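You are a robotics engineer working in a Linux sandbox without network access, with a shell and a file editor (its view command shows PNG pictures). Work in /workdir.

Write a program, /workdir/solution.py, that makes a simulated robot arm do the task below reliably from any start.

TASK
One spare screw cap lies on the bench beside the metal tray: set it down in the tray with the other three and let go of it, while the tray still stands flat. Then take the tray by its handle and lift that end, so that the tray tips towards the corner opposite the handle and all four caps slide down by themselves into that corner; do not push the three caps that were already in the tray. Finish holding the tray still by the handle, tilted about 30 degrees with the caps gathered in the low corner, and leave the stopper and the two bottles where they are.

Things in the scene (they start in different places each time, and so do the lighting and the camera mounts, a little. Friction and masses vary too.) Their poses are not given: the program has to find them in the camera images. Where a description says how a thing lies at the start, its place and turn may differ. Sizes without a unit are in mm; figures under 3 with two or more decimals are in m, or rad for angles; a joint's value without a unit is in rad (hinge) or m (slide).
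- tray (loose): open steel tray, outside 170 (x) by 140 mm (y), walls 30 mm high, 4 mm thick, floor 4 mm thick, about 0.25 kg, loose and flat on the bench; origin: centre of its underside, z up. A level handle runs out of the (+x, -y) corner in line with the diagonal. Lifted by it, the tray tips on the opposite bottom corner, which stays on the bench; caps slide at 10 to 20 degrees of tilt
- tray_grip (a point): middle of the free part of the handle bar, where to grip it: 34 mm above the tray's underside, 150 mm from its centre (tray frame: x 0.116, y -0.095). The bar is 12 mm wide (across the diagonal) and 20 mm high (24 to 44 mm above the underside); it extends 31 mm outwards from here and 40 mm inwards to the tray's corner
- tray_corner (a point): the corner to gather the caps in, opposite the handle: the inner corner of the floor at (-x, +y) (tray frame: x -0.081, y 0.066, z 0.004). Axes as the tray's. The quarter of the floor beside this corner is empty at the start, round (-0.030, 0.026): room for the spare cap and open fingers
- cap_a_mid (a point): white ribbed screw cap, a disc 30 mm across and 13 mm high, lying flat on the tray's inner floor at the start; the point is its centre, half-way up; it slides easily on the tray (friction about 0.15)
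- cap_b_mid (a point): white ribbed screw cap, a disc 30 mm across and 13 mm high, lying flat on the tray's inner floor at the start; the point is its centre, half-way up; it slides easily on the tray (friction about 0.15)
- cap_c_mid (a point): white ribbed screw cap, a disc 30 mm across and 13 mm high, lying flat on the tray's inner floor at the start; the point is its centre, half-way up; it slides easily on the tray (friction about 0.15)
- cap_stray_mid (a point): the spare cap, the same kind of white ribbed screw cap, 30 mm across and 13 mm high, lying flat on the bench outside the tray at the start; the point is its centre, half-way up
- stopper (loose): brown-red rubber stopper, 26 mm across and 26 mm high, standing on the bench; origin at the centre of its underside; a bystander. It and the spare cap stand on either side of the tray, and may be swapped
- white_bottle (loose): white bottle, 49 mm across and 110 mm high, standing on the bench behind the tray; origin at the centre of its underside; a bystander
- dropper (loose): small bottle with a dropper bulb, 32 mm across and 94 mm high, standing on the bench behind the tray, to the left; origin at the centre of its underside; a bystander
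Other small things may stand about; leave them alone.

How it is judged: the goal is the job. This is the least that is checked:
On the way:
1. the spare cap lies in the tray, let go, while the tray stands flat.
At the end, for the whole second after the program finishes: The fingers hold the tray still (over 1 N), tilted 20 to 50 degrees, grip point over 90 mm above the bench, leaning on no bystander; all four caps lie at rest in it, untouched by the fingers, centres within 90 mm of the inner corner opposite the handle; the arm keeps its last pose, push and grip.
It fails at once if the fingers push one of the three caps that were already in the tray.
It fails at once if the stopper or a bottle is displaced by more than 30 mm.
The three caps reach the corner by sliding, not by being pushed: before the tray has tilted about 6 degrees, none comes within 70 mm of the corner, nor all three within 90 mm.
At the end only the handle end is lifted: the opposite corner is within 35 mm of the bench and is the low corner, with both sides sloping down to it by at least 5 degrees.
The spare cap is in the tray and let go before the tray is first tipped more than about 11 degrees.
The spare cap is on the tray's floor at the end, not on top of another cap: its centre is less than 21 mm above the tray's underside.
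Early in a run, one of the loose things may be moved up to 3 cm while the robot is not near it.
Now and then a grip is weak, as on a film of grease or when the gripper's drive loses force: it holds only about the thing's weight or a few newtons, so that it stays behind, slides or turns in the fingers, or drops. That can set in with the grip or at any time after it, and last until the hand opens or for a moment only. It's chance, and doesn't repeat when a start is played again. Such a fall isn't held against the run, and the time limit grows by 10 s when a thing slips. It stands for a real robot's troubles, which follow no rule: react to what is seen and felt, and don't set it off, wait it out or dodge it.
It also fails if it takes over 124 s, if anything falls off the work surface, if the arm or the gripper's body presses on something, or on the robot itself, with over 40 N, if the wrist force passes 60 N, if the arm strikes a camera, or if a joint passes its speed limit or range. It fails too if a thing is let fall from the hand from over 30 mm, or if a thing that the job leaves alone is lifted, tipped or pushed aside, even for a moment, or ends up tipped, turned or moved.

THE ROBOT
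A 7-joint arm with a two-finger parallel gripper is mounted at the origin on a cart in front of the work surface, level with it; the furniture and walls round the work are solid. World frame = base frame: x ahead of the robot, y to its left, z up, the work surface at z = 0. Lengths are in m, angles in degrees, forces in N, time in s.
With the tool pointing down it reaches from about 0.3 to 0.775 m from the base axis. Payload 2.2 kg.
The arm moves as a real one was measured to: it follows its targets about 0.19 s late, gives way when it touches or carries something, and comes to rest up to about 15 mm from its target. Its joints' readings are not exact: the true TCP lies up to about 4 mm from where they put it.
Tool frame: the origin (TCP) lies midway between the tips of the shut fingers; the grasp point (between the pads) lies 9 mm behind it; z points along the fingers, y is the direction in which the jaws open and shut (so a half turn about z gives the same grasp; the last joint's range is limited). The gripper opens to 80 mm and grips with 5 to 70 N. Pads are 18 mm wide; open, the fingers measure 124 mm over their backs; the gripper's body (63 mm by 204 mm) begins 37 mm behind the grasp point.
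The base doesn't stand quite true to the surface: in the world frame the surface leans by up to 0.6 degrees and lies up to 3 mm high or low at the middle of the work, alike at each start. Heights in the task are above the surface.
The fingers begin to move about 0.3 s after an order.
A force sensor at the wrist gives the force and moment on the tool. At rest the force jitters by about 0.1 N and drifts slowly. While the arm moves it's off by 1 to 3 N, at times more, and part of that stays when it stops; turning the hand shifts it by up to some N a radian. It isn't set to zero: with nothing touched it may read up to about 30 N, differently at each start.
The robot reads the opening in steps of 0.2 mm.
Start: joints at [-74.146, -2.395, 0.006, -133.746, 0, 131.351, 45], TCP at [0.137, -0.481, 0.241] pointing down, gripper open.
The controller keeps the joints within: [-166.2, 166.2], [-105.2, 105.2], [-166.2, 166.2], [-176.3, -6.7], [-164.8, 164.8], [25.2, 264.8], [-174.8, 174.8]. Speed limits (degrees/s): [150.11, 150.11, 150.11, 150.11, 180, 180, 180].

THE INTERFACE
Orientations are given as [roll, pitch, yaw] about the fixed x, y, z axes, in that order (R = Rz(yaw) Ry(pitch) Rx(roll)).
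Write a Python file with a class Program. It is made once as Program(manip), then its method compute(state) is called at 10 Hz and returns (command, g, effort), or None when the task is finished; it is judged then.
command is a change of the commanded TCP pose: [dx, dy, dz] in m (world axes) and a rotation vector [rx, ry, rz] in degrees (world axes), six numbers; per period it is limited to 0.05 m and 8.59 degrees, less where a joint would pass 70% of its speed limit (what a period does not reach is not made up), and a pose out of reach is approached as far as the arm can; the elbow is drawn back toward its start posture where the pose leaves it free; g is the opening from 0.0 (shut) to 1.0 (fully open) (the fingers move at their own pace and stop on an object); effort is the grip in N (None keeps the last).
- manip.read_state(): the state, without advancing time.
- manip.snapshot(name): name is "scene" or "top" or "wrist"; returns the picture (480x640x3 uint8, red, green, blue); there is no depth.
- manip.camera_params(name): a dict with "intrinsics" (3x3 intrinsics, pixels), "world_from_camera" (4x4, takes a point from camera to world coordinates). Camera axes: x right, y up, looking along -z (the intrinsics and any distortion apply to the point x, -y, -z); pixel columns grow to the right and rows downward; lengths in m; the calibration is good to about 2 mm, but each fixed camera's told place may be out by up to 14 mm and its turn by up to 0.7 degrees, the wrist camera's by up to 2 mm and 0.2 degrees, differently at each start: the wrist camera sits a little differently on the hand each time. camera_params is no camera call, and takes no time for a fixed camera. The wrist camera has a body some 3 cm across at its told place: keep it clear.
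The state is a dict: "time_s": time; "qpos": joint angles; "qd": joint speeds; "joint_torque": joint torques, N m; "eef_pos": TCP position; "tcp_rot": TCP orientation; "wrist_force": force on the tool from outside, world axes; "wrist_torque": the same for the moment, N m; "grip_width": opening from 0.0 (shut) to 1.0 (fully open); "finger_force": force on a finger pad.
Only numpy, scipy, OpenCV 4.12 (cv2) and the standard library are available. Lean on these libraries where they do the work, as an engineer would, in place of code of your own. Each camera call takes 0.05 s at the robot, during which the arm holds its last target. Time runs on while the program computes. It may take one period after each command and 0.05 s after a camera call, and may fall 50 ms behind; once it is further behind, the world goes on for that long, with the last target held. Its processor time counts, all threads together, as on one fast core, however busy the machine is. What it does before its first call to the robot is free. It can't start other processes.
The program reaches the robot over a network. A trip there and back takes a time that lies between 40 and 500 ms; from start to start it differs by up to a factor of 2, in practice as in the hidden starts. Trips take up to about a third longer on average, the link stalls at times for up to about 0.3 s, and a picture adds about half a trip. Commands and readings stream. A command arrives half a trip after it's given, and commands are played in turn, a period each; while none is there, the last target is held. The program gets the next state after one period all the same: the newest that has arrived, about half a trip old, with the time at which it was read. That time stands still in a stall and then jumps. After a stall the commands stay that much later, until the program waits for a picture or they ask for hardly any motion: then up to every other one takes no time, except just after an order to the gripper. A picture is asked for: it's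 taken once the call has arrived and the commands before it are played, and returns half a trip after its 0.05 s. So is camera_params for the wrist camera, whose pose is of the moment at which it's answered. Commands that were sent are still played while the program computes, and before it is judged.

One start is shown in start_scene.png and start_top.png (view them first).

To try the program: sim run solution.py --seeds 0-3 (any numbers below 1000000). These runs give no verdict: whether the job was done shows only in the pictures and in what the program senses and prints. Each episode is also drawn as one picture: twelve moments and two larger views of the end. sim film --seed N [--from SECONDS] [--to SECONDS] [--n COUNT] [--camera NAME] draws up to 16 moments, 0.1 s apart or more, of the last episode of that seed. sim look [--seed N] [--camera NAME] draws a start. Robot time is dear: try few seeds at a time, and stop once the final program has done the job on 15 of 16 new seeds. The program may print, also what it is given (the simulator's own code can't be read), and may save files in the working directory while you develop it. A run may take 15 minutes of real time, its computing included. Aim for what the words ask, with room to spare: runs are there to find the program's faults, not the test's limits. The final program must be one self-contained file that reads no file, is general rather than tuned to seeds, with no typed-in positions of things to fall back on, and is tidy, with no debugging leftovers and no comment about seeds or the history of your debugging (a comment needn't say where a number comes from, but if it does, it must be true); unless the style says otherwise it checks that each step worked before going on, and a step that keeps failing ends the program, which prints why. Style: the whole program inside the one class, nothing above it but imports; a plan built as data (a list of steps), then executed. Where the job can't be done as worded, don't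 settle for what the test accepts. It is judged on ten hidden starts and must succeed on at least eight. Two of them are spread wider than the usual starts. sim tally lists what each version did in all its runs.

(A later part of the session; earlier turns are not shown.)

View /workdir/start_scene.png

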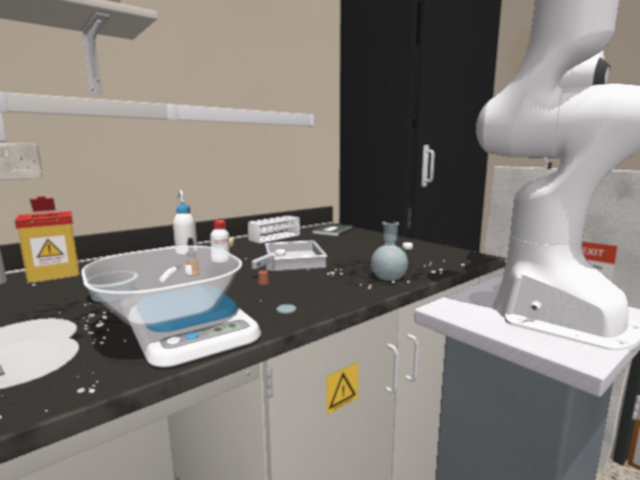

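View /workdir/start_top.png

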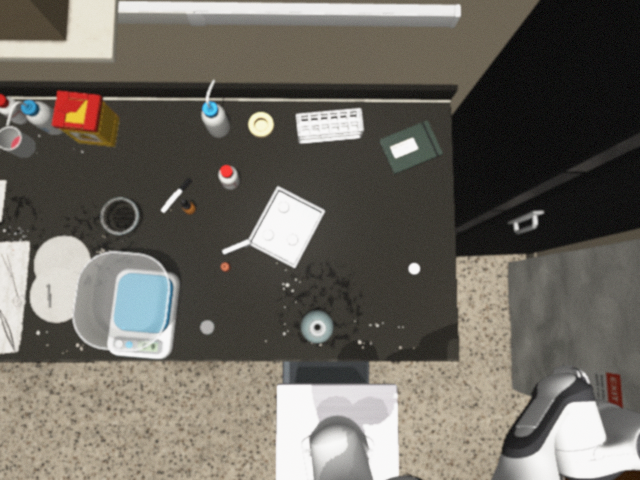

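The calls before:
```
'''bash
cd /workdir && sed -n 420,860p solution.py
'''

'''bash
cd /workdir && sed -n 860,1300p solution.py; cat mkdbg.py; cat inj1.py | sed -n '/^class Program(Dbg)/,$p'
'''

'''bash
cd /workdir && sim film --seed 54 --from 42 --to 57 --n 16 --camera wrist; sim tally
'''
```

```text
            raise RuntimeError("the handle is slipping in the fingers")

    def _line_up(self, pose, check=None):
        """Stops above a pose at the tray for a close look, and shifts the tray and the pose to what is seen."""
        yield from self._move(self._retract(pose, pose[2] + 0.06), 0.12, guarded=True, check=check)
        yield from self._rest(check)
        shift = self._fit_tray_shift(self._snapshot("wrist"))
        self.tray[:2] += shift
        pose[:2] += shift
        self._trim()

    def _close_on(self, what, width, force):
        """Shuts the fingers; if the grip comes out weak, opens them and shuts them again."""
        opening = self.opening
        for _ in range(3):
            yield from self._set_fingers(0.0, force)
            yield from self._wait(0.2)
            if not self._holds(width):
                raise RuntimeError(f"{what} is not between the fingers")
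            if self._grip_is_firm():
                return
            self._report(f"the grip on {what} is weak: gripping again")
            yield from self._set_fingers(opening)
        raise RuntimeError(f"the grip on {what} stays weak")

    def _grip_width(self):
        return self.state["grip_width"] * self.FULL_OPENING

    def _holds(self, width):
        return abs(self._grip_width() - width) < 0.004

    def _holds_cap(self):
        return self.opening == 0.0 and self._holds(2 * self.CAP_RADIUS)

    def _grip_is_firm(self):
        return self.state["finger_force"] > 0.5 * self.force

    def _check_cap_held(self):
        if not self._holds_cap():
            self.cap_guesses = [np.array(self.state["eef_pos"][:2]), self.spare[:2]]
            raise RuntimeError("the cap is not between the fingers")

    def _check_bar_held(self):
        if not self._holds(self.BAR_WIDTH):
            raise RuntimeError("the handle is not between the fingers")
        if not self._grip_is_firm():
            raise RuntimeError("the grip on the handle is weak")

    # ------------------------------------------------------------------ choosing grasps

    def _plan_cap_grasp(self, leans=(0, -12, 12, -24, 24)):
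        poses = np.array([self._cap_pose(self.spare, yaw, lean)
                          for yaw in self._yaws(self.spare, np.arange(0, 360, 10)) for lean in leans])
        paths = self._approaches(poses)
        solid = np.vstack([self._solid_spheres(), self._wall_spheres(), self._bar_spheres()])
        room = self._clearance(paths, solid, self.CAP_OPENING)
        cost = (self._risk(room, 0.008) + self._common_cost(paths, self.CAP_OPENING)
                + 0.012 * np.abs(poses[:, 4]))
        index, _ = self._choose(paths, cost, room)
        if index is None:
            raise RuntimeError("the hand has no room at the cap")
        return poses[index]

    def _plan_topple(self, centre, axis):
        """The start and end of the push; of the two ways, the one towards the tray is further from an edge."""
        options = []
        for way in (axis, -axis):
            for yaw in self._yaws(centre, np.degrees(np.arctan2(way[1], way[0])) + np.array([0, 180])):
                options.append([np.r_[centre + run * way, self.tray[2] + 0.021, yaw, 0, 0] for run in (-0.034, 0.008)])
        options = np.array(options)
        paths = np.concatenate([self._approaches(options[:, 0]), self._approaches(options[:, 1])[:, ::-1]], axis=1)
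        solid = np.vstack([self._solid_spheres(), self._wall_spheres(), self._bar_spheres()])
        room = self._clearance(paths, solid, self.PUSH_OPENING)
        cost = (self._risk(room, 0.008) + self._common_cost(paths, self.PUSH_OPENING)
                + 10 * np.linalg.norm(options[:, 1, :2] - self.tray[:2], axis=1))
        index, _ = self._choose(paths, cost, room)
        if index is None:
            raise RuntimeError("the hand has no room at the standing cap")
        return options[index]

    def _plan_cap_place(self):
        """Chooses a spot in the free quarter and a yaw that keep clear of caps and walls."""
        shifts = np.array(list(itertools.product(np.arange(-0.025, 0.006, 0.005),
                                                 np.arange(-0.005, 0.016, 0.005))))
        yaws = self._yaws(self.tray, np.arange(0, 360, 12))
        spots = np.repeat(self.FREE_SPOT + shifts, len(yaws), axis=0)
        bases = self._tray_to_world(np.c_[spots, np.full(len(spots), self.FLOOR_Z)])
        poses = np.array([self._cap_pose(base, yaw, self.cap_lean)
                          for base, yaw in zip(bases, itertools.cycle(yaws))])
        paths = self._approaches(poses)
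        down = paths[:, -1:]
        cap_gap = np.linalg.norm(spots[:, None] - self.tray_caps, axis=2) - 2 * self.CAP_RADIUS - 0.003
        cap_room = np.minimum(self._clearance(down, self._cap_spheres(), self.RELEASE_OPENING),
                              cap_gap.min(axis=1, initial=1.0))
        wall_room = self._clearance(down, self._wall_spheres(), self.RELEASE_OPENING)
        room = self._clearance(paths, self._solid_spheres(), self.RELEASE_OPENING)
        cost = (self._risk(room, 0.008) + self._risk(cap_room, 0.005) + self._risk(wall_room, 0.003)
                + self._common_cost(paths, self.RELEASE_OPENING)
                + 3.0 * np.linalg.norm(spots - self.FREE_SPOT, axis=1))
        index, _ = self._choose(paths, cost, np.minimum(room, cap_room))
        if index is None:
            raise RuntimeError("the hand has no room in the tray")
        return poses[index]

    def _plan_handle_grasp(self):
        """Chooses the grasp, the sway of the lift, and how far to draw the tray back from what it would lean on."""
        aim, draw = min(itertools.product((self._aim(), 0.0), (0.0, 0.015, 0.03)), key=lambda option: (
            self._risk(self._tipping_clearance(self._tipping_stages(option[0], 4), option[1]), 0.004)
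            + 4 * option[1] - 0.05 * abs(option[0])))
        inward = self.tray[3] + np.degrees(np.arctan2(-self.ALONG[1], -self.ALONG[0]))
        yaws, leans, shifts, rises = np.array(list(itertools.product(
            self._yaws(self._tray_to_world(self.GRIP), [inward, inward + 180]), range(-50, 41, 10),
            (-0.022, -0.011, 0.0, 0.011, 0.020), (0.0, 0.006)))).T
        holds = self._tray_to_world(self.GRIP + np.outer(shifts, self.ALONG) + np.outer(rises, [0, 0, 1]))
        grasps = np.c_[holds, yaws, leans, np.zeros(len(holds))]
        grasps[:, :3] += self.PAD_DEPTH * self._rotation(grasps).apply([0, 0, 1])
        lifts = self._lift_paths(grasps, self._tipping_stages(aim, 10), draw)
        paths = np.concatenate([self._approaches(grasps), lifts], axis=1)
        room = self._clearance(paths, self._solid_spheres(), self.BAR_OPENING)
        tray_room = self._clearance(grasps[:, None], np.vstack([self._wall_spheres(), self._cap_spheres()]),
                                    self.BAR_OPENING)
        faces_away = np.cos(np.radians(yaws - inward)) < 0
        cost = (self._risk(room, 0.008) + self._risk(tray_room, 0.003)
                + self._common_cost(paths, self.BAR_OPENING, turn_cost=0.0)
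                + 0.004 * np.abs(leans) + 0.0001 * leans ** 2 + 5 * np.abs(shifts) + 20 * rises + 0.1 * faces_away)
        index, cost = self._choose(paths, cost, np.minimum(room, tray_room))
        return SimpleNamespace(grasp=None if index is None else grasps[index], aim=aim, draw=draw, cost=cost)

    def _aim(self):
        """The sway that points the slope from the middle of the caps at the corner, so they pack, not queue."""
        if len(self.tray_caps) == 0:
            return 0.0
        way = self.tray_caps.mean(axis=0) - self.LOW_CORNER - self.CAP_RADIUS * np.array([1, -1])
        sway = np.arctan2(np.sin(np.radians(self.TILT)) * (way @ self.ACROSS[:2]), way @ self.ALONG[:2])
        return np.clip(np.degrees(sway), -6.0, 6.0)

    def _plan_slide(self, cost_now):
        """The grasp on a wall and the shift of a slide that makes the handle easier to grip, or None."""
        start, options = self.tray, []
        for shift in self.SLIDE_LENGTH * self._circle(8):
            if self._is_free_slide(shift):
                self.tray = start + np.r_[shift, 0, 0]
                options.append((self._plan_handle_grasp().cost, np.r_[shift, 0, 0, 0, 0]))
                self.tray = start
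        for cost, shift in sorted(options, key=lambda option: option[0]):
            pinch = self._plan_pinch(shift) if cost < 0.6 * cost_now else None
            if pinch is not None:
                return pinch, shift
        return None

    def _is_free_slide(self, shift):
        """True if the tray stays on the bench and comes no closer than is safe to anything on the way."""
        outline = np.vstack([self._wall_spheres(), self._bar_spheres()])[:, :2]
        others = np.vstack([self._bystander_spheres(), self.clutter])
        gaps = [(np.linalg.norm((outline + share * shift)[:, None] - others[:, :2], axis=2)
                 - others[:, 3]).min(axis=0) for share in np.linspace(0, 1, 5)]
        return (all(self._is_on_bench(point) for point in outline + shift)
                and (np.min(gaps, axis=0) >= np.minimum(gaps[0] - 0.001, 0.025)).all())

    def _is_on_bench(self, point):
        return cv2.pointPolygonTest(self.bench.astype(np.float32), tuple(point), False) >= 0

    def _plan_pinch(self, shift):
        """A grasp across a wall, clear of the caps and, all along the slide, of the bystanders."""
        points, normals = self._rectangle(self.TRAY_HALF - 0.001, 0.015)
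        poses = np.array([np.r_[self._tray_to_world(point + [0, 0, self.RIM_Z - 0.014]), yaw, 0, 0]
                          for point, normal in zip(points, normals)
                          if (self.TRAY_HALF - np.abs(point[:2])).max() > 0.03
                          for yaw in self._yaws(self.tray, self.tray[3] + 90 * normal[0] + np.array([0, 180]))])
        approaches = self._approaches(poses)
        slides = poses[:, None] + np.outer([0.25, 0.5, 0.75, 1.0], shift)
        paths = np.concatenate([approaches, slides, (approaches + shift)[:, ::-1]], axis=1)
        room = np.minimum(self._clearance(paths, self._solid_spheres(), self.BAR_OPENING),
                          self._clearance(approaches, np.vstack([self._cap_spheres(), self._bar_spheres()]),
                                          self.BAR_OPENING))
        cost = self._risk(room, 0.008) + self._common_cost(paths, self.BAR_OPENING)
        index, _ = self._choose(paths, cost, room - 0.012)
        return None if index is None else poses[index]

    def _cap_pose(self, base, yaw, lean):
        """The hand pose that holds a cap standing at base, with the finger tips just clear."""
        pose = np.r_[base, yaw, lean, 0.0]
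        axis = self._rotation(pose).apply([0, 0, 1])
        pose[2] += self.TIP_GAP + self.PAD_DEPTH * abs(np.sin(np.radians(lean)))
        pose[:2] += 0.005 * axis[:2]
        return pose

    def _tipping_stages(self, aim, count):
        """The tray's (tilt, sway) from flat to fully tipped, and at last with the sway levelled."""
        return [*np.linspace((0.0, 0.0), (self.TILT, aim), count + 1), (self.TILT, 0.0)]

    def _tipping(self, points, tilt, sway, draw):
        """Where points that move with the tray are when it is tipped on its low corner."""
        along, across = Rotation.from_euler("z", self.tray[3], degrees=True).apply([self.ALONG, self.ACROSS])
        pivot = self._tray_to_world(self.PIVOT)
        turn = Rotation.from_rotvec(sway * along, degrees=True) * Rotation.from_rotvec(-tilt * across, degrees=True)
        return pivot + turn.apply(points - pivot) + draw * tilt / self.TILT * along

    def _lift_paths(self, grasps, stages, draw):
        """The hand turns a little more than the tray, which keeps the low corner on the bench."""
        inward = self._tray_to_world(self.PIVOT) - grasps[:, :3]
        yaws = np.radians(grasps[:, 3])
        facing = np.sign(inward[:, 0] * np.cos(yaws) + inward[:, 1] * np.sin(yaws))
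        return np.stack([np.c_[self._tipping(grasps[:, :3], tilt, sway, draw), grasps[:, 3],
                               grasps[:, 4] + 1.05 * facing * tilt, -facing * sway]
                         for tilt, sway in stages], axis=1)

    def _tipping_clearance(self, stages, draw):
        walls, others = self._wall_spheres(), self._bystander_spheres()
        swept = np.vstack([self._tipping(walls[:, :3], tilt, sway, draw) for tilt, sway in stages if tilt > 0])
        gaps = np.linalg.norm(swept[:, None] - others[:, :3], axis=2) - others[:, 3] - walls[0, 3]
        return gaps.min(initial=1.0)

    def _approaches(self, poses):
        return np.stack([self._retract(poses, poses[:, 2] + rise)
                         for rise in (0.14, 0.10, 0.07, 0.05, 0.03, 0.015, 0.0)], axis=1)

    def _retract(self, pose, z):
        """The pose moved along the fingers' axis to height z."""
        axis = self._rotation(pose).apply([0, 0, 1])
        moved = np.array(pose, float)
        moved[..., :3] += axis * ((z - moved[..., 2]) / axis[..., 2])[..., None]
        return moved

    @staticmethod
    def _yaws(point, yaws):
        """Those of the yaws, unwrapped, that keep the last joint well inside its range."""
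        bearing = np.degrees(np.arctan2(point[1], point[0]))
        turns = (np.asarray(yaws) - bearing + 135) % 360 - 135
        return bearing + turns[(turns > -105) & (turns < 195)]

    def _common_cost(self, paths, opening, turn_cost=0.0005):
        """The cost of passing near clutter and of turning the hand."""
        return (0.3 * self._risk(self._clearance(paths, self.clutter, opening), 0.010)
                + turn_cost * np.abs(paths[:, 0, 3] - self.pose[3]))

    @staticmethod
    def _risk(room, scale):
        return 5.0 * np.exp(-room / scale)

    def _choose(self, paths, cost, room):
        """The index and full cost of the cheapest path that touches nothing and that the arm can follow."""
        best, strains = (None, np.inf), {}
        for index in np.argsort(cost):
            if cost[index] >= best[1]:
                break
            if room[index] > 0:
                posture = tuple(paths[index, 0, 3:])
                if posture not in strains:
                    strains[posture] = self._strain(paths[index])
                if cost[index] + strains[posture] < best[1]:
                    best = index, cost[index] + strains[posture]
        return best

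    def _strain(self, path):
        """Steps a model of the arm along the path, its elbow drawn back as the controller does.

        The cost is infinite near a joint limit or an obstacle, and grows with the swing of the
        elbow, which marks the postures in which the arm follows its commands badly.
        """
        swing = 0.0
        joints = np.radians(self.state["qpos"])
        transit = np.linspace(self.pose, path[0], 16)
        way = np.vstack([transit, path] + [path[-1]] * 5)
        spheres = np.vstack([self._solid_spheres(), self.clutter])
        low, high = np.radians(self.JOINT_RANGES + [8, -8]).T
        high[3] = np.radians(-40)  # a straighter elbow has no reach to spare
        for count, (pose, rotation) in enumerate(zip(way, self._rotation(way).as_matrix())):
            frames = self._link_frames(joints)
            tcp, axes = frames[-1], frames[:-1, :3, 2]
            jacobian = np.hstack([np.cross(axes, tcp[:3, 3] - frames[:-1, :3, 3]), axes]).T
            error = np.r_[pose[:3] - tcp[:3, 3], Rotation.from_matrix(rotation @ tcp[:3, :3].T).as_rotvec()]
            pull = -0.3 * joints * (np.arange(7) == 2)
            joints = joints + pull + np.linalg.pinv(jacobian) @ (error - jacobian @ pull)
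            wrist = frames[5, :3, 3]
            wrist_room = (np.linalg.norm(spheres[:, :3] - wrist, axis=1) - spheres[:, 3]).min(initial=wrist[2])
            if (joints < low).any() or (joints > high).any() or wrist_room < 0.10:
                return np.inf
            if count >= len(transit):
                swing = max(swing, abs(np.degrees(joints[2])))
        return (max(swing - 25.0, 0.0) / 30.0) ** 2

    def _link_frames(self, joints):
        frames = [np.eye(4)]
        for (a, d, alpha), angle in zip(self.LINKS, [*joints, -np.pi / 4]):
            ca, sa, c, s = np.cos(np.radians(alpha)), np.sin(np.radians(alpha)), np.cos(angle), np.sin(angle)
            frames.append(frames[-1] @ [[c, -s, 0, a], [s * ca, c * ca, -sa, -d * sa],
                                        [s * sa, c * sa, ca, d * ca], [0, 0, 0, 1]])
        return np.array(frames[1:])

    def _clearance(self, paths, spheres, opening):
        """For each path of poses, the least distance between the hand and the spheres."""
        poses = paths.reshape(-1, 6)
        spheres = spheres[np.linalg.norm(spheres[:, :2] - poses[:, :2].mean(axis=0), axis=1) < 0.3]
        half = opening / 2
        boxes = np.array([
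            [(-0.010, -half - 0.016, -0.018), (0.010, half + 0.016, 0.0)],     # finger tips
            [(-0.012, -half - 0.022, -0.046), (0.012, half + 0.022, -0.018)],  # fingers
            [(-0.032, -0.102, -0.160), (0.032, 0.102, -0.046)],                # gripper body
            [(0.0, -0.030, -0.125), (0.090, 0.015, -0.072)],                   # camera
            [(-0.055, -0.055, -0.300), (0.055, 0.055, -0.115)],                # wrist
        ], np.float32)
        local = ((spheres[:, :3] - poses[:, None, :3]) @ self._rotation(poses).as_matrix()).astype(np.float32)
        least = np.ones(len(poses))
        for low, high in boxes:
            outside = local - np.clip(local, low, high)
            gaps = np.sqrt(np.einsum("nmi,nmi->nm", outside, outside)) - spheres[:, 3]
            least = np.minimum(least, gaps.min(axis=1, initial=1.0))
        return least.reshape(len(paths), -1).min(axis=1)

    def _bystander_spheres(self):
        return np.array([(*centre, z + self.tray[2], r) for name, centre in self.bystanders.items()
                         for z, r in self.BYSTANDERS[name].outline]).reshape(-1, 4)

    def _cabinet_spheres(self):
        radius = 0.03
        steps = np.arange(0.0, 0.36, radius)
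        centres = [(step, 0.0) for step in steps] + [(0.0, -step) for step in steps[1:6]]
        return np.array([(*(self.CABINET_CORNER + [radius, -radius] + centre), z, radius)
                         for centre in centres for z in steps + radius])

    def _solid_spheres(self):
        """What the hand must never touch."""
        return np.vstack([self._bystander_spheres(), self._cabinet_spheres()])

    def _wall_spheres(self):
        points, _ = self._rectangle(self.TRAY_HALF - 0.001, 0.006)
        points[:, 2] = self.RIM_Z - 0.002
        return np.c_[self._tray_to_world(points), np.full(len(points), 0.004)]

    def _cap_spheres(self):
        centres = np.c_[self.tray_caps, np.full(len(self.tray_caps), 0.011)]
        return np.c_[self._tray_to_world(centres), np.full(len(centres), self.CAP_RADIUS + 0.001)]

    def _bar_spheres(self):
        points = self.GRIP + np.outer(np.linspace(-0.040, 0.026, 12), self.ALONG)
        return np.c_[self._tray_to_world(points), np.full(len(points), 0.011)]

    def _tray_to_world(self, points, tray=None):
        tray = self.tray if tray is None else tray
        return points @ Rotation.from_euler("z", tray[3], degrees=True).as_matrix().T + tray[:3]

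    def _world_to_tray(self, points):
        turn = Rotation.from_euler("z", self.tray[3], degrees=True).as_matrix()[:2, :2]
        return (points - self.tray[:2]) @ turn

    # ------------------------------------------------------------------ moving

    def _start_arm(self):
        _, lean, yaw = self.state["tcp_rot"]
        self.pose = np.r_[self.state["eef_pos"], yaw, lean, 0.0]
        self.home = self.pose.copy()
        self.correction = np.zeros(6)
        self.free_force = np.array(self.state["wrist_force"])
        self.sent = self._read_pose()
        self.lenses = {name: self.manip.camera_params(name) for name in ("top", "wrist")}
        self.camera_in_hand = np.linalg.inv(self._hand_frame()) @ self.lenses["wrist"]["world_from_camera"]

    @staticmethod
    def _rotation(pose):
        return Rotation.from_euler("ZXY", pose[..., [3, 5, 4]], degrees=True) * Rotation.from_quat([1, 0, 0, 0])

    def _read_pose(self):
        return np.array(self.state["eef_pos"]), Rotation.from_euler("xyz", self.state["tcp_rot"], degrees=True)

    def _hand_frame(self):
        position, rotation = self._read_pose()
        frame = np.eye(4)
        frame[:3, :3], frame[:3, 3] = rotation.as_matrix(), position
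        return frame

    def _command(self):
        """One period's command towards the wanted pose, with the correction for the arm's sag."""
        position = self.pose[:3] + self.correction[:3]
        rotation = Rotation.from_rotvec(self.correction[3:], degrees=True) * self._rotation(self.pose)
        change = np.r_[position - self.sent[0], (rotation * self.sent[1].inv()).as_rotvec(degrees=True)]
        self.sent = position, rotation
        return change, self.opening / self.FULL_OPENING, self.force

    def _follow(self, poses, seconds, guarded=False, check=None):
        """Plays a path with a smooth start and stop; guarded, it stops at an unexpected touch."""
        self.free_force = np.array(self.state["wrist_force"])
        knots = np.linspace(0, 1, len(poses))
        for u in np.linspace(0, 1, int(np.ceil(seconds / self.PERIOD)) + 1)[1:]:
            self.pose = np.array([np.interp(u * u * (3 - 2 * u), knots, column) for column in poses.T])
            yield self._command()
            if guarded:
                self._check_untouched()
            if check:
                check()

    def _check_untouched(self):
        if np.linalg.norm(self.state["wrist_force"] - self.free_force) > 12.0:
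            raise RuntimeError("the hand touched something")

    def _move(self, pose, speed, guarded=False, check=None):
        change = pose - self.pose
        seconds = max(np.linalg.norm(change[:3]) / speed, np.abs(change[3:]).max() / 50.0)
        if seconds > 0.01:
            yield from self._follow(np.array([self.pose, pose]), seconds + 0.2, guarded, check)

    def _travel(self, pose, check=None):
        """Moves above the things on the bench, swinging round the base and turning only well off the cabinet."""
        yield from self._move(self._off_cabinet(self.pose), 0.15, check=check)
        ends = np.array([self.pose, self._off_cabinet(pose)])
        radii, bearings = np.hypot(ends[:, 0], ends[:, 1]), np.arctan2(ends[:, 1], ends[:, 0])
        radius, bearing = np.linspace(*radii, 40), np.linspace(*bearings, 40)
        path = np.linspace(*ends, 40)
        path[:, 0], path[:, 1] = radius * np.cos(bearing), radius * np.sin(bearing)
        for point in path[1:-1]:
            while self._cabinet_gap(point)[0] < -0.001:
                point[:2] *= 0.995
        steps = np.diff(path, axis=0)
        times = np.r_[0, np.cumsum(np.maximum(np.linalg.norm(steps[:, :3], axis=1) / 0.24,
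                                              np.abs(steps[:, 3:]).max(axis=1) / 54.0) + 1e-6)]
        even = np.array([np.interp(np.linspace(0, times[-1], 40), times, column) for column in path.T]).T
        yield from self._follow(even, 0.3 + times[-1], check=check)
        yield from self._move(pose, 0.15, guarded=True, check=check)

    def _cabinet_gap(self, pose):
        """The room to spare for turning the hand freely at the pose, and the direction away from the cabinet."""
        way = np.array([min(pose[0] - self.CABINET_CORNER[0], 0.0), max(pose[1] - self.CABINET_CORNER[1], 0.0)])
        distance = np.linalg.norm(way)
        needed = 0.135 + 0.2 * abs(np.sin(np.radians(pose[4])))
        return distance - needed, way / distance if distance > 0 else np.array([-1.0, 1.0])

    def _off_cabinet(self, pose):
        pose = pose.copy()
        while (gap := self._cabinet_gap(pose))[0] < -0.001:
            pose[:2] -= gap[0] * gap[1]
        return pose

    def _back_out(self):
        if self.pose[2] < self.TRAVEL_Z - 0.001:
            yield from self._move(self._retract(self.pose, self.TRAVEL_Z), 0.12)

    def _wait(self, seconds, check=None):
        until = self.state["time_s"] + seconds
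        while self.state["time_s"] < until:
            yield self._command()
            if check:
```

```text
            if check:
                check()

    def _catch_up(self):
        """Returns once the robot has played every command sent: only then is this call answered."""
        self.manip.camera_params("wrist")
        self.state = self.manip.read_state()

    def _rest(self, check=None):
        self._catch_up()
        yield from self._wait(0.25, check)
        for _ in range(10):
            before = self.state
            yield from self._wait(0.05, check)
            moved = np.linalg.norm(self.state["eef_pos"] - before["eef_pos"])
            if moved < 0.005 * (self.state["time_s"] - before["time_s"]):
                return

    def _pose_error(self):
        position, rotation = self._read_pose()
        return np.r_[self.pose[:3] - position,
                     (self._rotation(self.pose) * rotation.inv()).as_rotvec(degrees=True)]

    def _trim(self, gain=1.0):
        """Adds the error of the arm at rest to the correction."""
        limit = np.repeat([0.02, 4.0], 3)
        self.correction += np.clip(gain * self._pose_error(), -limit, limit)

    def _centre(self):
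        """Corrects the arm until it rests at the wanted pose."""
        yield from self._rest()
        for _ in range(3):
            self._check_untouched()
            error = self._pose_error()
            if np.linalg.norm(error[:3]) < 0.002 and np.linalg.norm(error[3:]) < 1.5:
                return
            self._trim(0.9)
            yield self._command()
            yield from self._rest()
        miss = np.linalg.norm(self._pose_error()[:3])
        if miss > 0.006:
            raise RuntimeError(f"the arm stays {1000 * miss:.0f} mm off its target")

    def _lower_onto(self, pose):
        """Goes the last way down, until the height is reached or a touch is felt."""
        yield from self._move(pose, 0.04, guarded=True)
        for _ in range(3):
            yield from self._rest()
            error = self._pose_error()[2]
            push = self.state["wrist_force"][2] - self.free_force[2]
            if push > 3.0 or abs(error) < 0.0015:
                return
            self.correction[2] += error
            yield self._command()

    def _set_fingers(self, opening, force=None):
        """Orders the fingers and waits until they have stopped."""
        self.opening, self.force = opening, force or self.force
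        yield self._command()
        self._catch_up()
        yield from self._wait(0.5)
        for _ in range(10):
            before = self.state["grip_width"]
            yield from self._wait(0.15)
            if abs(self.state["grip_width"] - before) < 0.006:
                return

    # ------------------------------------------------------------------ looking

    def _neighbours(self, point):
        """The bystanders that could be in the way of the hand at the point: tall ones from further off."""
        return {name: centre for name, centre in self.bystanders.items()
                if np.linalg.norm(centre - point[:2]) < 0.08 + self.BYSTANDERS[name].outline[-1][0]}

    def _look_at_neighbours(self, point):
        """Measures the bystanders near the point, unless the last picture showed them all."""
        neighbours = self._neighbours(point)
        if not self.just_seen.issuperset(neighbours):
            yield from self._look_over(list(neighbours.values()))

    def _look_over(self, points):
        middle = (np.min(points, axis=0) + np.max(points, axis=0)) / 2
        return (yield from self._look_at(middle, self.WIDE_LOOK_Z))

    def _look_into_tray(self, yaw=None, z=TRAY_LOOK_Z, check=None):
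        """Measures the tray and its caps, with the camera inside the rim so that no outer wall shows."""
        view = yield from self._look_at(self.tray[:2], z, yaw, check)
        self._track_tray(view)
        self.tray_caps = self._find_tray_caps(view)
        self.tray_touched = False

    def _look_at(self, point, z, yaw=None, check=None):
        """Takes a wrist picture from height z with the point in the part that the fingers leave free."""
        if yaw is None:
            bearing = np.degrees(np.arctan2(point[1], point[0]))
            yaw = np.clip(self.pose[3], bearing - 90, bearing + 180)
        position = point - 0.020 * np.array([np.cos(np.radians(yaw)), np.sin(np.radians(yaw))])
        position *= np.clip(np.linalg.norm(position), 0.35, 0.72) / np.linalg.norm(position)
        yield from self._travel(self._off_cabinet(np.r_[position, z, yaw, 0.0, 0.0]), check)
        yield from self._rest(check)
        view = self._snapshot("wrist")
        self._find_bystanders(view)
        return view

    def _snapshot(self, name, hand_frame=None):
        image = self.manip.snapshot(name)
        self.state = self.manip.read_state()
        lens = self.lenses[name]
        if name != "wrist":
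            return self._make_view(image, lens["intrinsics"], lens["world_from_camera"], len(image))
        hand_frame = self._hand_frame() if hand_frame is None else hand_frame
        rows = self.ROWS_ABOVE_CAP if self._holds_cap() else self.ROWS_ABOVE_FINGERS
        return self._make_view(image, lens["intrinsics"], hand_frame @ self.camera_in_hand, rows)

    def _make_view(self, image, intrinsics, frame, rows):
        """A picture with its projection and the rows that the fingers leave free.

        Its shade is the log brightness. Its silhouette is the shade cut off a little above
        the bench's, which leaves the outlines of light things and drops the edges inside them.
        """
        projection = intrinsics @ np.diag([1.0, -1.0, -1.0]) @ np.linalg.inv(frame)[:3]
        grey = cv2.cvtColor(image, cv2.COLOR_RGB2GRAY).astype(np.float32)
        shade = np.log(cv2.GaussianBlur(grey, (0, 0), 0.7) + 20)
        silhouette = np.minimum(shade, np.float32(np.percentile(shade[::4, ::4], 40) + 0.55))
        return SimpleNamespace(image=image, projection=projection, eye=frame[:3, 3],
                               focal=intrinsics[0, 0], shade=shade, silhouette=silhouette, rows=rows)

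    @staticmethod
    def _project(view, points):
        pixels = points @ view.projection[:, :3].T + view.projection[:, 3]
        return pixels[..., :2] / pixels[..., 2:]

    @staticmethod
    def _plane_to_image(view, z):
        return view.projection @ np.array([[1, 0, 0], [0, 1, 0], [0, 0, z], [0, 0, 1.0]])

    def _unproject(self, view, pixel, z):
        point = np.linalg.solve(self._plane_to_image(view, z), [*pixel, 1.0])
        return point[:2] / point[2]

    def _flatten(self, view, channel, area, z, cell):
        """A map of the level plane at height z (columns along x, rows along y); NaN where unseen."""
        size = (int(round((area[1] - area[0]) / cell)) + 1, int(round((area[3] - area[2]) / cell)) + 1)
        warp = self._plane_to_image(view, z) @ np.array([[cell, 0, area[0]], [0, cell, area[2]], [0, 0, 1]])
        return cv2.warpPerspective(channel[:view.rows], warp, size, borderValue=np.nan,
                                   flags=cv2.INTER_LINEAR | cv2.WARP_INVERSE_MAP)

    @staticmethod
    def _square(centre, half):
        return centre[0] - half, centre[0] + half, centre[1] - half, centre[1] + half

    @staticmethod
    def _circle(count):
        angles = np.linspace(0, 2 * np.pi, count, endpoint=False)
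        return np.c_[np.cos(angles), np.sin(angles)]

    @staticmethod
    def _rectangle(half, spacing):
        """Points along a centred rectangle, and their outward normals."""
        points, normals = [], []
        for axis, sign in itertools.product((0, 1), (-1, 1)):
            for offset in np.arange(-half[1 - axis] + spacing / 2, half[1 - axis], spacing):
                normals.append(sign * np.eye(3)[axis])
                points.append(half[axis] * normals[-1] + offset * np.eye(3)[1 - axis])
        return np.array(points), np.array(normals)

    def _tray_outline(self):
        """Points on the outer edge of the rim and of the handle, and their outward normals."""
        return [np.vstack(parts) for parts in zip(self._rim_outline(0.004), self._bar_outline(0.003))]

    def _rim_outline(self, spacing):
        points, normals = self._rectangle(self.TRAY_HALF + self.RIM_OVERHANG, spacing)
        points[:, 2] = self.RIM_Z
        keep = points @ self.ALONG < 0.098
        return points[keep], normals[keep]

    def _bar_outline(self, spacing):
        middle = self.GRIP + np.outer(np.arange(-0.028, 0.028, spacing), self.ALONG) + [0, 0, 0.006]
        normals = np.repeat([self.ACROSS, -self.ACROSS], len(middle), axis=0)
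        return np.vstack([middle, middle]) + self.BAR_WIDTH / 2 * normals, normals

    def _search_tray(self, view, area, yaws, cell):
        """The tray pose whose outline best matches light inside against dark outside."""
        reach = int(0.195 / cell)
        padded = np.array(area) + reach * cell * np.array([-1, 1, -1, 1])
        shade = self._flatten(view, view.silhouette, padded, self.RIM_Z, cell)
        slopes = [np.tanh(np.nan_to_num(ndimage.gaussian_filter(shade, 1.0, order=order)) / 0.12)
                  for order in ((0, 1), (1, 0))]
        points, normals = self._tray_outline()
        best = (-np.inf, None)
        for yaw in yaws:
            turn = np.array([0, 0, 0, yaw])
            cells = np.round(self._tray_to_world(points, turn)[:, :2] / cell).astype(int) + reach
            rows, columns = np.array(shade.shape) - 2 * reach
            score = np.zeros((rows, columns), np.float32)
            for (u, v), normal in zip(cells[::2], self._tray_to_world(normals[::2], turn)):
                for slope, weight in zip(slopes, normal):
                    score -= np.float32(weight) * slope[v:v + rows, u:u + columns]
            _, top, _, (u, v) = cv2.minMaxLoc(score / len(cells[::2]))
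            if top > best[0]:
                best = top, np.array([area[0] + u * cell, area[2] + v * cell, 0.0, yaw])
        if best[0] < 0.25:
            raise RuntimeError("the tray is not seen")
        return best[1]

    def _track_tray(self, view):
        rough = self._search_tray(view, self._square(self.tray, 0.07), self.tray[3] + np.arange(-27, 28, 3), 0.002)
        points, normals = self._tray_outline()

        def outline(tray):
            return self._tray_to_world(points, tray), self._tray_to_world(normals, tray * [0, 0, 0, 1])

        tray, matched = self._fit_outline(view, outline, rough, [1e-3, 1e-3, 1e-3, 0.5], (9, 5, 3))
        if matched < 0.45 or abs(tray[2]) > 0.015:
            raise RuntimeError("the tray's rim does not match a tray standing flat")
        self.tray = tray

    def _fit_tray_shift(self, view):
        """How far the tray lies from where it is thought to be, in a close view; zero if that is unclear."""
        flat = self.tray * [0, 0, 0, 1]
        eye = np.r_[self._world_to_tray(view.eye[:2]), 0]
        rim, rim_normals = self._rim_outline(0.002)
        inner = np.sum((rim - eye) * rim_normals, axis=1) > 0
        tip = self.GRIP + 0.0305 * self.ALONG + np.outer(np.linspace(-0.003, 0.003, 12), self.ACROSS)
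        tip[:, 2] += 0.008 * np.sign((tip[0] - eye) @ self.ALONG)
        bar, bar_normals = self._bar_outline(0.0015)
        points = self._tray_to_world(np.vstack([rim[inner], tip, bar]))
        normals = self._tray_to_world(np.vstack([rim_normals[inner], [self.ALONG] * len(tip), bar_normals]), flat)
        shift, matched = self._fit_outline(view, lambda trial: (points + np.r_[trial, 0], normals),
                                           np.zeros(2), [1e-3] * 2, (24, 8, 4))
        return shift * (matched * len(points) > 24 and np.linalg.norm(shift) < 0.012)

    def _fit_cap(self, view, centre):
        """The middle of the underside of a cap lying near centre, or None if it is no such cap."""
        normals = np.pad(self._circle(48), ((0, 0), (0, 1)))

        def outline(base):
            points = base + self.CAP_OUTLINE_RADIUS * normals
            far_side = np.sum((points - view.eye) * normals, axis=1) > 0
            points[far_side, 2] += self.CAP_HEIGHT
            return points, normals

        scale = view.focal / (view.eye[2] - self.CAP_HEIGHT)
        searches = [max(3, int(scale * distance)) for distance in (0.008, 0.004, 0.002)]
        base, matched = self._fit_outline(view, outline, np.r_[centre, self.tray[2]], [1e-3] * 3, searches)
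        if matched < 0.7 or abs(base[2] - self.tray[2]) > 0.002 + 0.045 * view.eye[2]:
            return None
        return base

    def _fit_outline(self, view, outline, start, scale, searches):
        """Fits an outline to light-to-dark edges; returns its parameters and the share that matched."""
        params = start
        for search, channel in zip(searches, (view.silhouette, view.silhouette, view.shade)):
            points, normals = outline(params)
            pixels = self._project(view, points)
            tangents = self._project(view, points + 1e-3 * np.cross([0, 0, 1], normals)) - pixels
            outward = tangents[:, ::-1] * [-1, 1] / np.linalg.norm(tangents, axis=1, keepdims=True)
            offsets = np.arange(-search, search + 0.01, 0.25)
            samples = pixels[:, None] + offsets[:, None] * outward[:, None]
            profiles = ndimage.map_coordinates(channel[:view.rows], [samples[..., 1], samples[..., 0]],
                                               order=1, cval=np.nan)
            drops = np.nan_to_num(-ndimage.gaussian_filter1d(profiles, 2.5, order=1, mode="nearest") / 0.25)
            found = (drops.max(axis=1) > 0.08) & np.isfinite(profiles).all(axis=1)
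            if found.sum() < 12:
                return params, 0.0
            edges = pixels + offsets[drops.argmax(axis=1), None] * outward

            def misfit(trial):
                return np.sum((self._project(view, outline(trial)[0]) - edges) * outward, axis=1)[found]

            params = least_squares(lambda trial: np.r_[misfit(trial), 0.02 * (trial - start) / scale], params,
                                   x_scale=scale, loss="cauchy", f_scale=search / 6, max_nfev=20).x
        return params, np.sum(np.abs(misfit(params)) < 1.5) / len(points)

    def _find_white_discs(self, view, area):
        """Centres of light cap-sized discs on the dark bench, the whitest first."""
        cell = 0.002
        white = self._flatten(view, np.log(view.image.min(axis=2) + np.float32(20)), area, 0.010, cell)
        radius = np.hypot(*np.mgrid[-13:14, -13:14]) * cell
        inside = cv2.erode(np.nan_to_num(white), (radius < 0.010).astype(np.uint8))
        ring = ((radius > 0.021) & (radius < 0.026)).astype(np.float32)
        around = cv2.filter2D(np.nan_to_num(white, nan=np.nanmedian(white)), -1, ring / ring.sum())
        contrast = cv2.GaussianBlur(inside - around, (0, 0), 1.5)
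        peaks = np.argwhere((contrast == ndimage.maximum_filter(contrast, 15)) & (contrast > 0.4))
        centres = [np.array([area[0] + u * cell, area[2] + v * cell])
                   for v, u in sorted(peaks, key=lambda peak: -contrast[tuple(peak)])]
        return [centre for centre in centres if (np.abs(self._world_to_tray(centre)) > self.TRAY_HALF).any()]

    def _find_standing_cap(self, view, area):
        """The centre and the axis of a dropped cap that has come to rest on its rim, or None."""
        if not self.spare_handled:
            return None
        cell = 0.001
        white = self._flatten(view, view.image.min(axis=2).astype(np.float32), area, self.CAP_RADIUS, cell)
        light = (np.nan_to_num(white) > 1.9 * np.nanmedian(white)).astype(np.uint8)
        unseen = cv2.dilate(np.isnan(white).astype(np.uint8), np.ones((7, 7)), borderValue=1)
        for contour in cv2.findContours(light, cv2.RETR_EXTERNAL, cv2.CHAIN_APPROX_NONE)[0]:
            middle, sides, angle = cv2.minAreaRect(contour)
            centre = np.array([area[0], area[2]]) + cell * np.array(middle)
            cap_sized = 0.010 < cell * min(sides) < 0.022 and 0.027 < cell * max(sides) < 0.037
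            whole = not unseen[contour[:, 0, 1], contour[:, 0, 0]].any()
            if cap_sized and whole and cv2.contourArea(contour) > 0.75 * sides[0] * sides[1]:
                angle = np.radians(angle + 90 * (sides[1] < sides[0]))
                return centre, np.array([np.cos(angle), np.sin(angle)])
        return None

    def _find_tray_caps(self, view, least_score=0.5):
        """Centres, in the tray's frame, of the cap-sized circles on the tray's floor."""
        cell = 0.00075
        area = self._square(self.tray, 0.12)
        z = self.tray[2] + self.FLOOR_Z + self.CAP_HEIGHT
        shade = self._flatten(view, view.shade, area, z, cell)
        along_x, along_y = (np.nan_to_num(ndimage.gaussian_filter(shade, 0.8, order=order))
                            for order in ((0, 1), (1, 0)))
        radius = self.CAP_FACE_RADIUS / cell
        score = np.zeros_like(shade)
        circle = self._circle(48)
        for c, s in circle:
            radial, sideways = c * along_x + s * along_y, c * along_y - s * along_x
            vote = np.tanh(np.maximum(np.maximum(-radial, 0.5 * radial) - 3 * np.abs(sideways) - 0.001, 0) / 0.003)
            score += np.roll(vote, (-round(radius * s), -round(radius * c)), axis=(0, 1)) / len(circle)
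        score = cv2.GaussianBlur(score, (0, 0), 0.4)
        rows, columns = np.indices(score.shape)
        places = self._world_to_tray(np.dstack([area[0] + columns * cell, area[2] + rows * cell]))
        score[(np.abs(places) > self.TRAY_HALF - self.CAP_RADIUS).any(axis=2)] = 0
        centres = []
        while len(centres) < 4 and score.max() >= least_score:
            centres.append(places[np.unravel_index(score.argmax(), score.shape)])
            score[np.linalg.norm(places - centres[-1], axis=2) < 0.026] = 0
        return np.array(centres).reshape(-1, 2)

    def _find_bystanders(self, view):
        """Updates the places of the stopper and the bottles that are wholly in view, by colour and size."""
        hsv = cv2.cvtColor(cv2.GaussianBlur(view.image[:view.rows], (3, 3), 0), cv2.COLOR_RGB2HSV_FULL)
        hue = (hsv[..., 0] * (360 / 256) + 180) % 360 - 180
        saturation, value = hsv[..., 1] / 255, hsv[..., 2]
        coloured = (saturation > 0.37) & (saturation * value > 26) & (hue > -20) & (hue < 45)
        contours, _ = cv2.findContours(coloured.astype(np.uint8), cv2.RETR_EXTERNAL, cv2.CHAIN_APPROX_NONE)
        circle = self._circle(16)
        best = {}
        for contour in contours:
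            x, y, width, height = cv2.boundingRect(contour)
            if min(width, height) < 5 or min(x, y, hue.shape[1] - x - width, len(hue) - y - height) < 2:
                continue
            patch = np.s_[y:y + height, x:x + width]
            blob_hue = np.median(hue[patch][coloured[patch]])
            moments = cv2.moments(cv2.convexHull(contour))
            for name, kind in self.BYSTANDERS.items():
                if not kind.hues[0] < blob_hue <= kind.hues[1] or moments["m00"] == 0:
                    continue
                middle = np.array([moments["m10"], moments["m01"]]) / moments["m00"]
                centre = self._unproject(view, middle, np.mean(kind.heights))
                body = np.array([(*(centre + kind.radius * way), z) for way in circle for z in kind.heights])
                expected = cv2.contourArea(cv2.convexHull(self._project(view, body).astype(np.float32)))
                mismatch = abs(np.log(moments["m00"] / expected))
                known = self.bystanders.get(name)
                plausible = (self._in_search_area(centre) if known is None
                             else np.linalg.norm(centre - known) < 0.07)
                merit = 3 * saturation[patch][coloured[patch]].mean() - mismatch
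                if plausible and mismatch < 0.9 and merit > best.get(name, (0.0,))[0]:
                    best[name] = merit, centre
        self.bystanders.update({name: centre for name, (_, centre) in best.items()})
        self.just_seen = set(best)

    def _in_search_area(self, point):
        x_min, x_max, y_min, y_max = self.SEARCH_AREA
        return x_min < point[0] < x_max and y_min < point[1] < y_max

    def _find_bench(self, view):
        """The bench's outline, and spheres round the clutter: the wider a thing, the taller it is taken to be."""
        cell, area = 0.005, self.SEARCH_AREA
        shade = np.nan_to_num(self._flatten(view, view.shade, area, 0.02, cell))
        lighter = shade - np.median(shade)
        labels, _ = ndimage.label(ndimage.binary_opening(np.abs(lighter) < 0.25, iterations=2))
        bench = labels == np.bincount(labels[labels > 0]).argmax()
        hull = cv2.convexHull(cv2.findNonZero(bench.astype(np.uint8)))
        on_bench = ndimage.binary_erosion(cv2.fillConvexPoly(np.zeros(shade.shape, np.uint8), hull, 1), iterations=2)
        rows, columns = np.indices(shade.shape)
        places = np.dstack([area[0] + columns * cell, area[2] + rows * cell])
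        known = (np.abs(self._world_to_tray(places)) < self.TRAY_HALF + 0.015).all(axis=2)
        for centre in [*self._bar_spheres()[:, :2], *self.bystanders.values(), *self.cap_guesses[:1]]:
            known |= np.linalg.norm(places - centre, axis=2) < 0.035
        things = ndimage.binary_opening(ndimage.binary_fill_holes((lighter > 0.35) & on_bench & ~known))
        labels, count = ndimage.label(things)
        depth = ndimage.distance_transform_edt(things) * cell
        spheres = []
        for label in range(1, count + 1):
            thing = labels == label
            height = np.clip(3.2 * depth[thing].max() - 0.025, 0.01, 0.14)
            edge = places[thing & (depth < 1.2 * cell)][::3]
            spheres += [(*place, z, 0.005) for place in edge for z in np.arange(height - 0.005, 0, -0.04)]
        return places[hull[:, 0, 1], hull[:, 0, 0]], np.array(spheres).reshape(-1, 4)
import sys
s=open('solution.py').read().replace('class Program:','class Base:')
s+='''
import pickle
class Program(Base):
    PROBE=%s
    def __init__(s,m):
        super().__init__(m); s.rec=[]; s.log=[]; np.set_printoptions(precision=4,suppress=True,linewidth=200)
    def compute(s,st):
        r=super().compute(st)
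        s.log.append((dict(s.state),s.pose.copy(),s.correction.copy()))
        if r is None:
            if not hasattr(s,'epi'): s.epi=s.epilogue()
            r=next(s.epi,None)
        if r is None:
            f='d/r_%%d_%%d.pk'%%(s.first[0]*1e3,s.first[1]*1e3); print(f); pickle.dump((s.rec,s.log),open(f,'wb'))
        return r
    def epilogue(s):
        print('   END',s.state['time_s'],s.state['qpos'].round(),s._pose_error()*[1e3,1e3,1e3,1,1,1])
        if s.lift is None: return
        yield from s._wait(1.0); print('   w',s.state['grip_width']*80,s.state['finger_force'])
        yield from s._recover()
        yield from s._count_caps(); print('   FINAL',np.linalg.norm(s.tray_caps-s.LOW_CORNER,axis=1))
    def _make_view(s,*a):
        s.rec.append((a,s.state['time_s'],None if s.tray is None else s.tray.copy(),s.pose.copy())); return super()._make_view(*a)
    def _search_tray(s,*a):
        r=super()._search_tray(*a)
        if not hasattr(s,'first'): s.first=r; print('   top',r)
        return r
    def _fit_outline(s,*a):
        r=super()._fit_outline(*a); print('   fit',r[0],round(r[1],2)); return r
    def _find_tray_caps(s,*v):
        r=super()._find_tray_caps(*v); print('   caps',(r*1e3).round().tolist(),getattr(s,'scores',''),{k[0]:v for k,v in s.bystanders.items()}); return r
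    def _choose(s,paths,cost,room):
        i,c=super()._choose(paths,cost,room); print('   choose',None if i is None else 'cost %%.2f (%%.2f) room %%.3f'%%(c,cost[i],room[i])); return i,c
    def _set_fingers(s,o,f=None):
        f0=s.state['wrist_force']
        yield from super()._set_fingers(o,f); print('   fingers',round(s.state['time_s'],1),s.pose,'err',s._pose_error()*[1e3,1e3,1e3,1,1,1],'w %%.1f F %%.1f'%%(s.state['grip_width']*80,s.state['finger_force']),s.state['wrist_force']-f0)
    def _lower_onto(s,pose):
        yield from super()._lower_onto(pose)
        if s.PROBE:
            f0=s.state['wrist_force'][2]; out=[]
            for k in range(90):
                s.pose=s.pose-[0,0,.0003,0,0]; yield s._command()
                out.append((round((s.state['eef_pos'][2]-pose[2])*1e3,1),round(s.state['wrist_force'][2]-f0,1)))
                if out[-1][1]>5: break
            print('   probe',[(float(a),float(b)) for a,b in out[::3]])
            yield from s._move(pose+[0,0,.005,0,0],.03); yield from s._rest()
            yield from super()._lower_onto(pose)
'''%(len(sys.argv)>1)
open('dbg.py','w').write(s)
class Program(Dbg):
    n=0;m=0
    def _command(s):
        c,g,f=super()._command()
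        if s.spare_handled and s.opening==0 and s.lift is None and s.pose[2]>.171 and s.n<7:
            s.n+=1
            if s.n>1: g=.45
        return c,g,f
```

```text
picture: /workdir/pics/part_3_54.png
version 1, p0.py: 1 runs, on seeds 0; peak wrist force 0 N, highest fall 0 mm, largest shift of a thing to be left alone 0 mm
version 2, p1.py: 2 runs, on seeds 8,25; peak wrist force 2 N, highest fall 0 mm, largest shift of a thing to be left alone 0 mm
version 3, dbg.py: 2 runs, on seeds 8,25; peak wrist force 14 N, highest fall 0 mm, largest shift of a thing to be left alone 0 mm
version 4, dbg.py: 4 runs, on seeds 7,11,28,30; peak wrist force 6 N, highest fall 0 mm, largest shift of a thing to be left alone 0 mm
version 5, dbg.py: 4 runs, on seeds 11,25-26,28; peak wrist force 5 N, highest fall 0 mm, largest shift of a thing to be left alone 0 mm
version 6, dbg.py: 8 runs, on seeds 0-6,31; peak wrist force 5 N, highest fall 1 mm, largest shift of a thing to be left alone 0 mm
version 7, inj1.py: 2 runs, on seeds 6,14; peak wrist force 7 N, highest fall 148 mm, largest shift of a thing to be left alone 0 mm
version 8, inj2.py: 1 runs, on seeds 13; peak wrist force 8 N, highest fall 143 mm, largest shift of a thing to be left alone 0 mm
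version 9, inj1.py: 1 runs, on seeds 54; peak wrist force 41 N, highest fall 140 mm, largest shift of a thing to be left alone 0 mm
version 10, dbg.py: 3 runs, on seeds 48,50,58; peak wrist force 5 N, highest fall 0 mm, largest shift of a thing to be left alone 5 mm
version 11, inj1.py: 1 runs, on seeds 54; peak wrist force 2 N, highest fall 113 mm, largest shift of a thing to be left alone 0 mm
version 12, inj1.py: 1 runs, on seeds 54; peak wrist force 2 N, highest fall 140 mm, largest shift of a thing to be left alone 0 mm
The program as it stands hasn't run.
```

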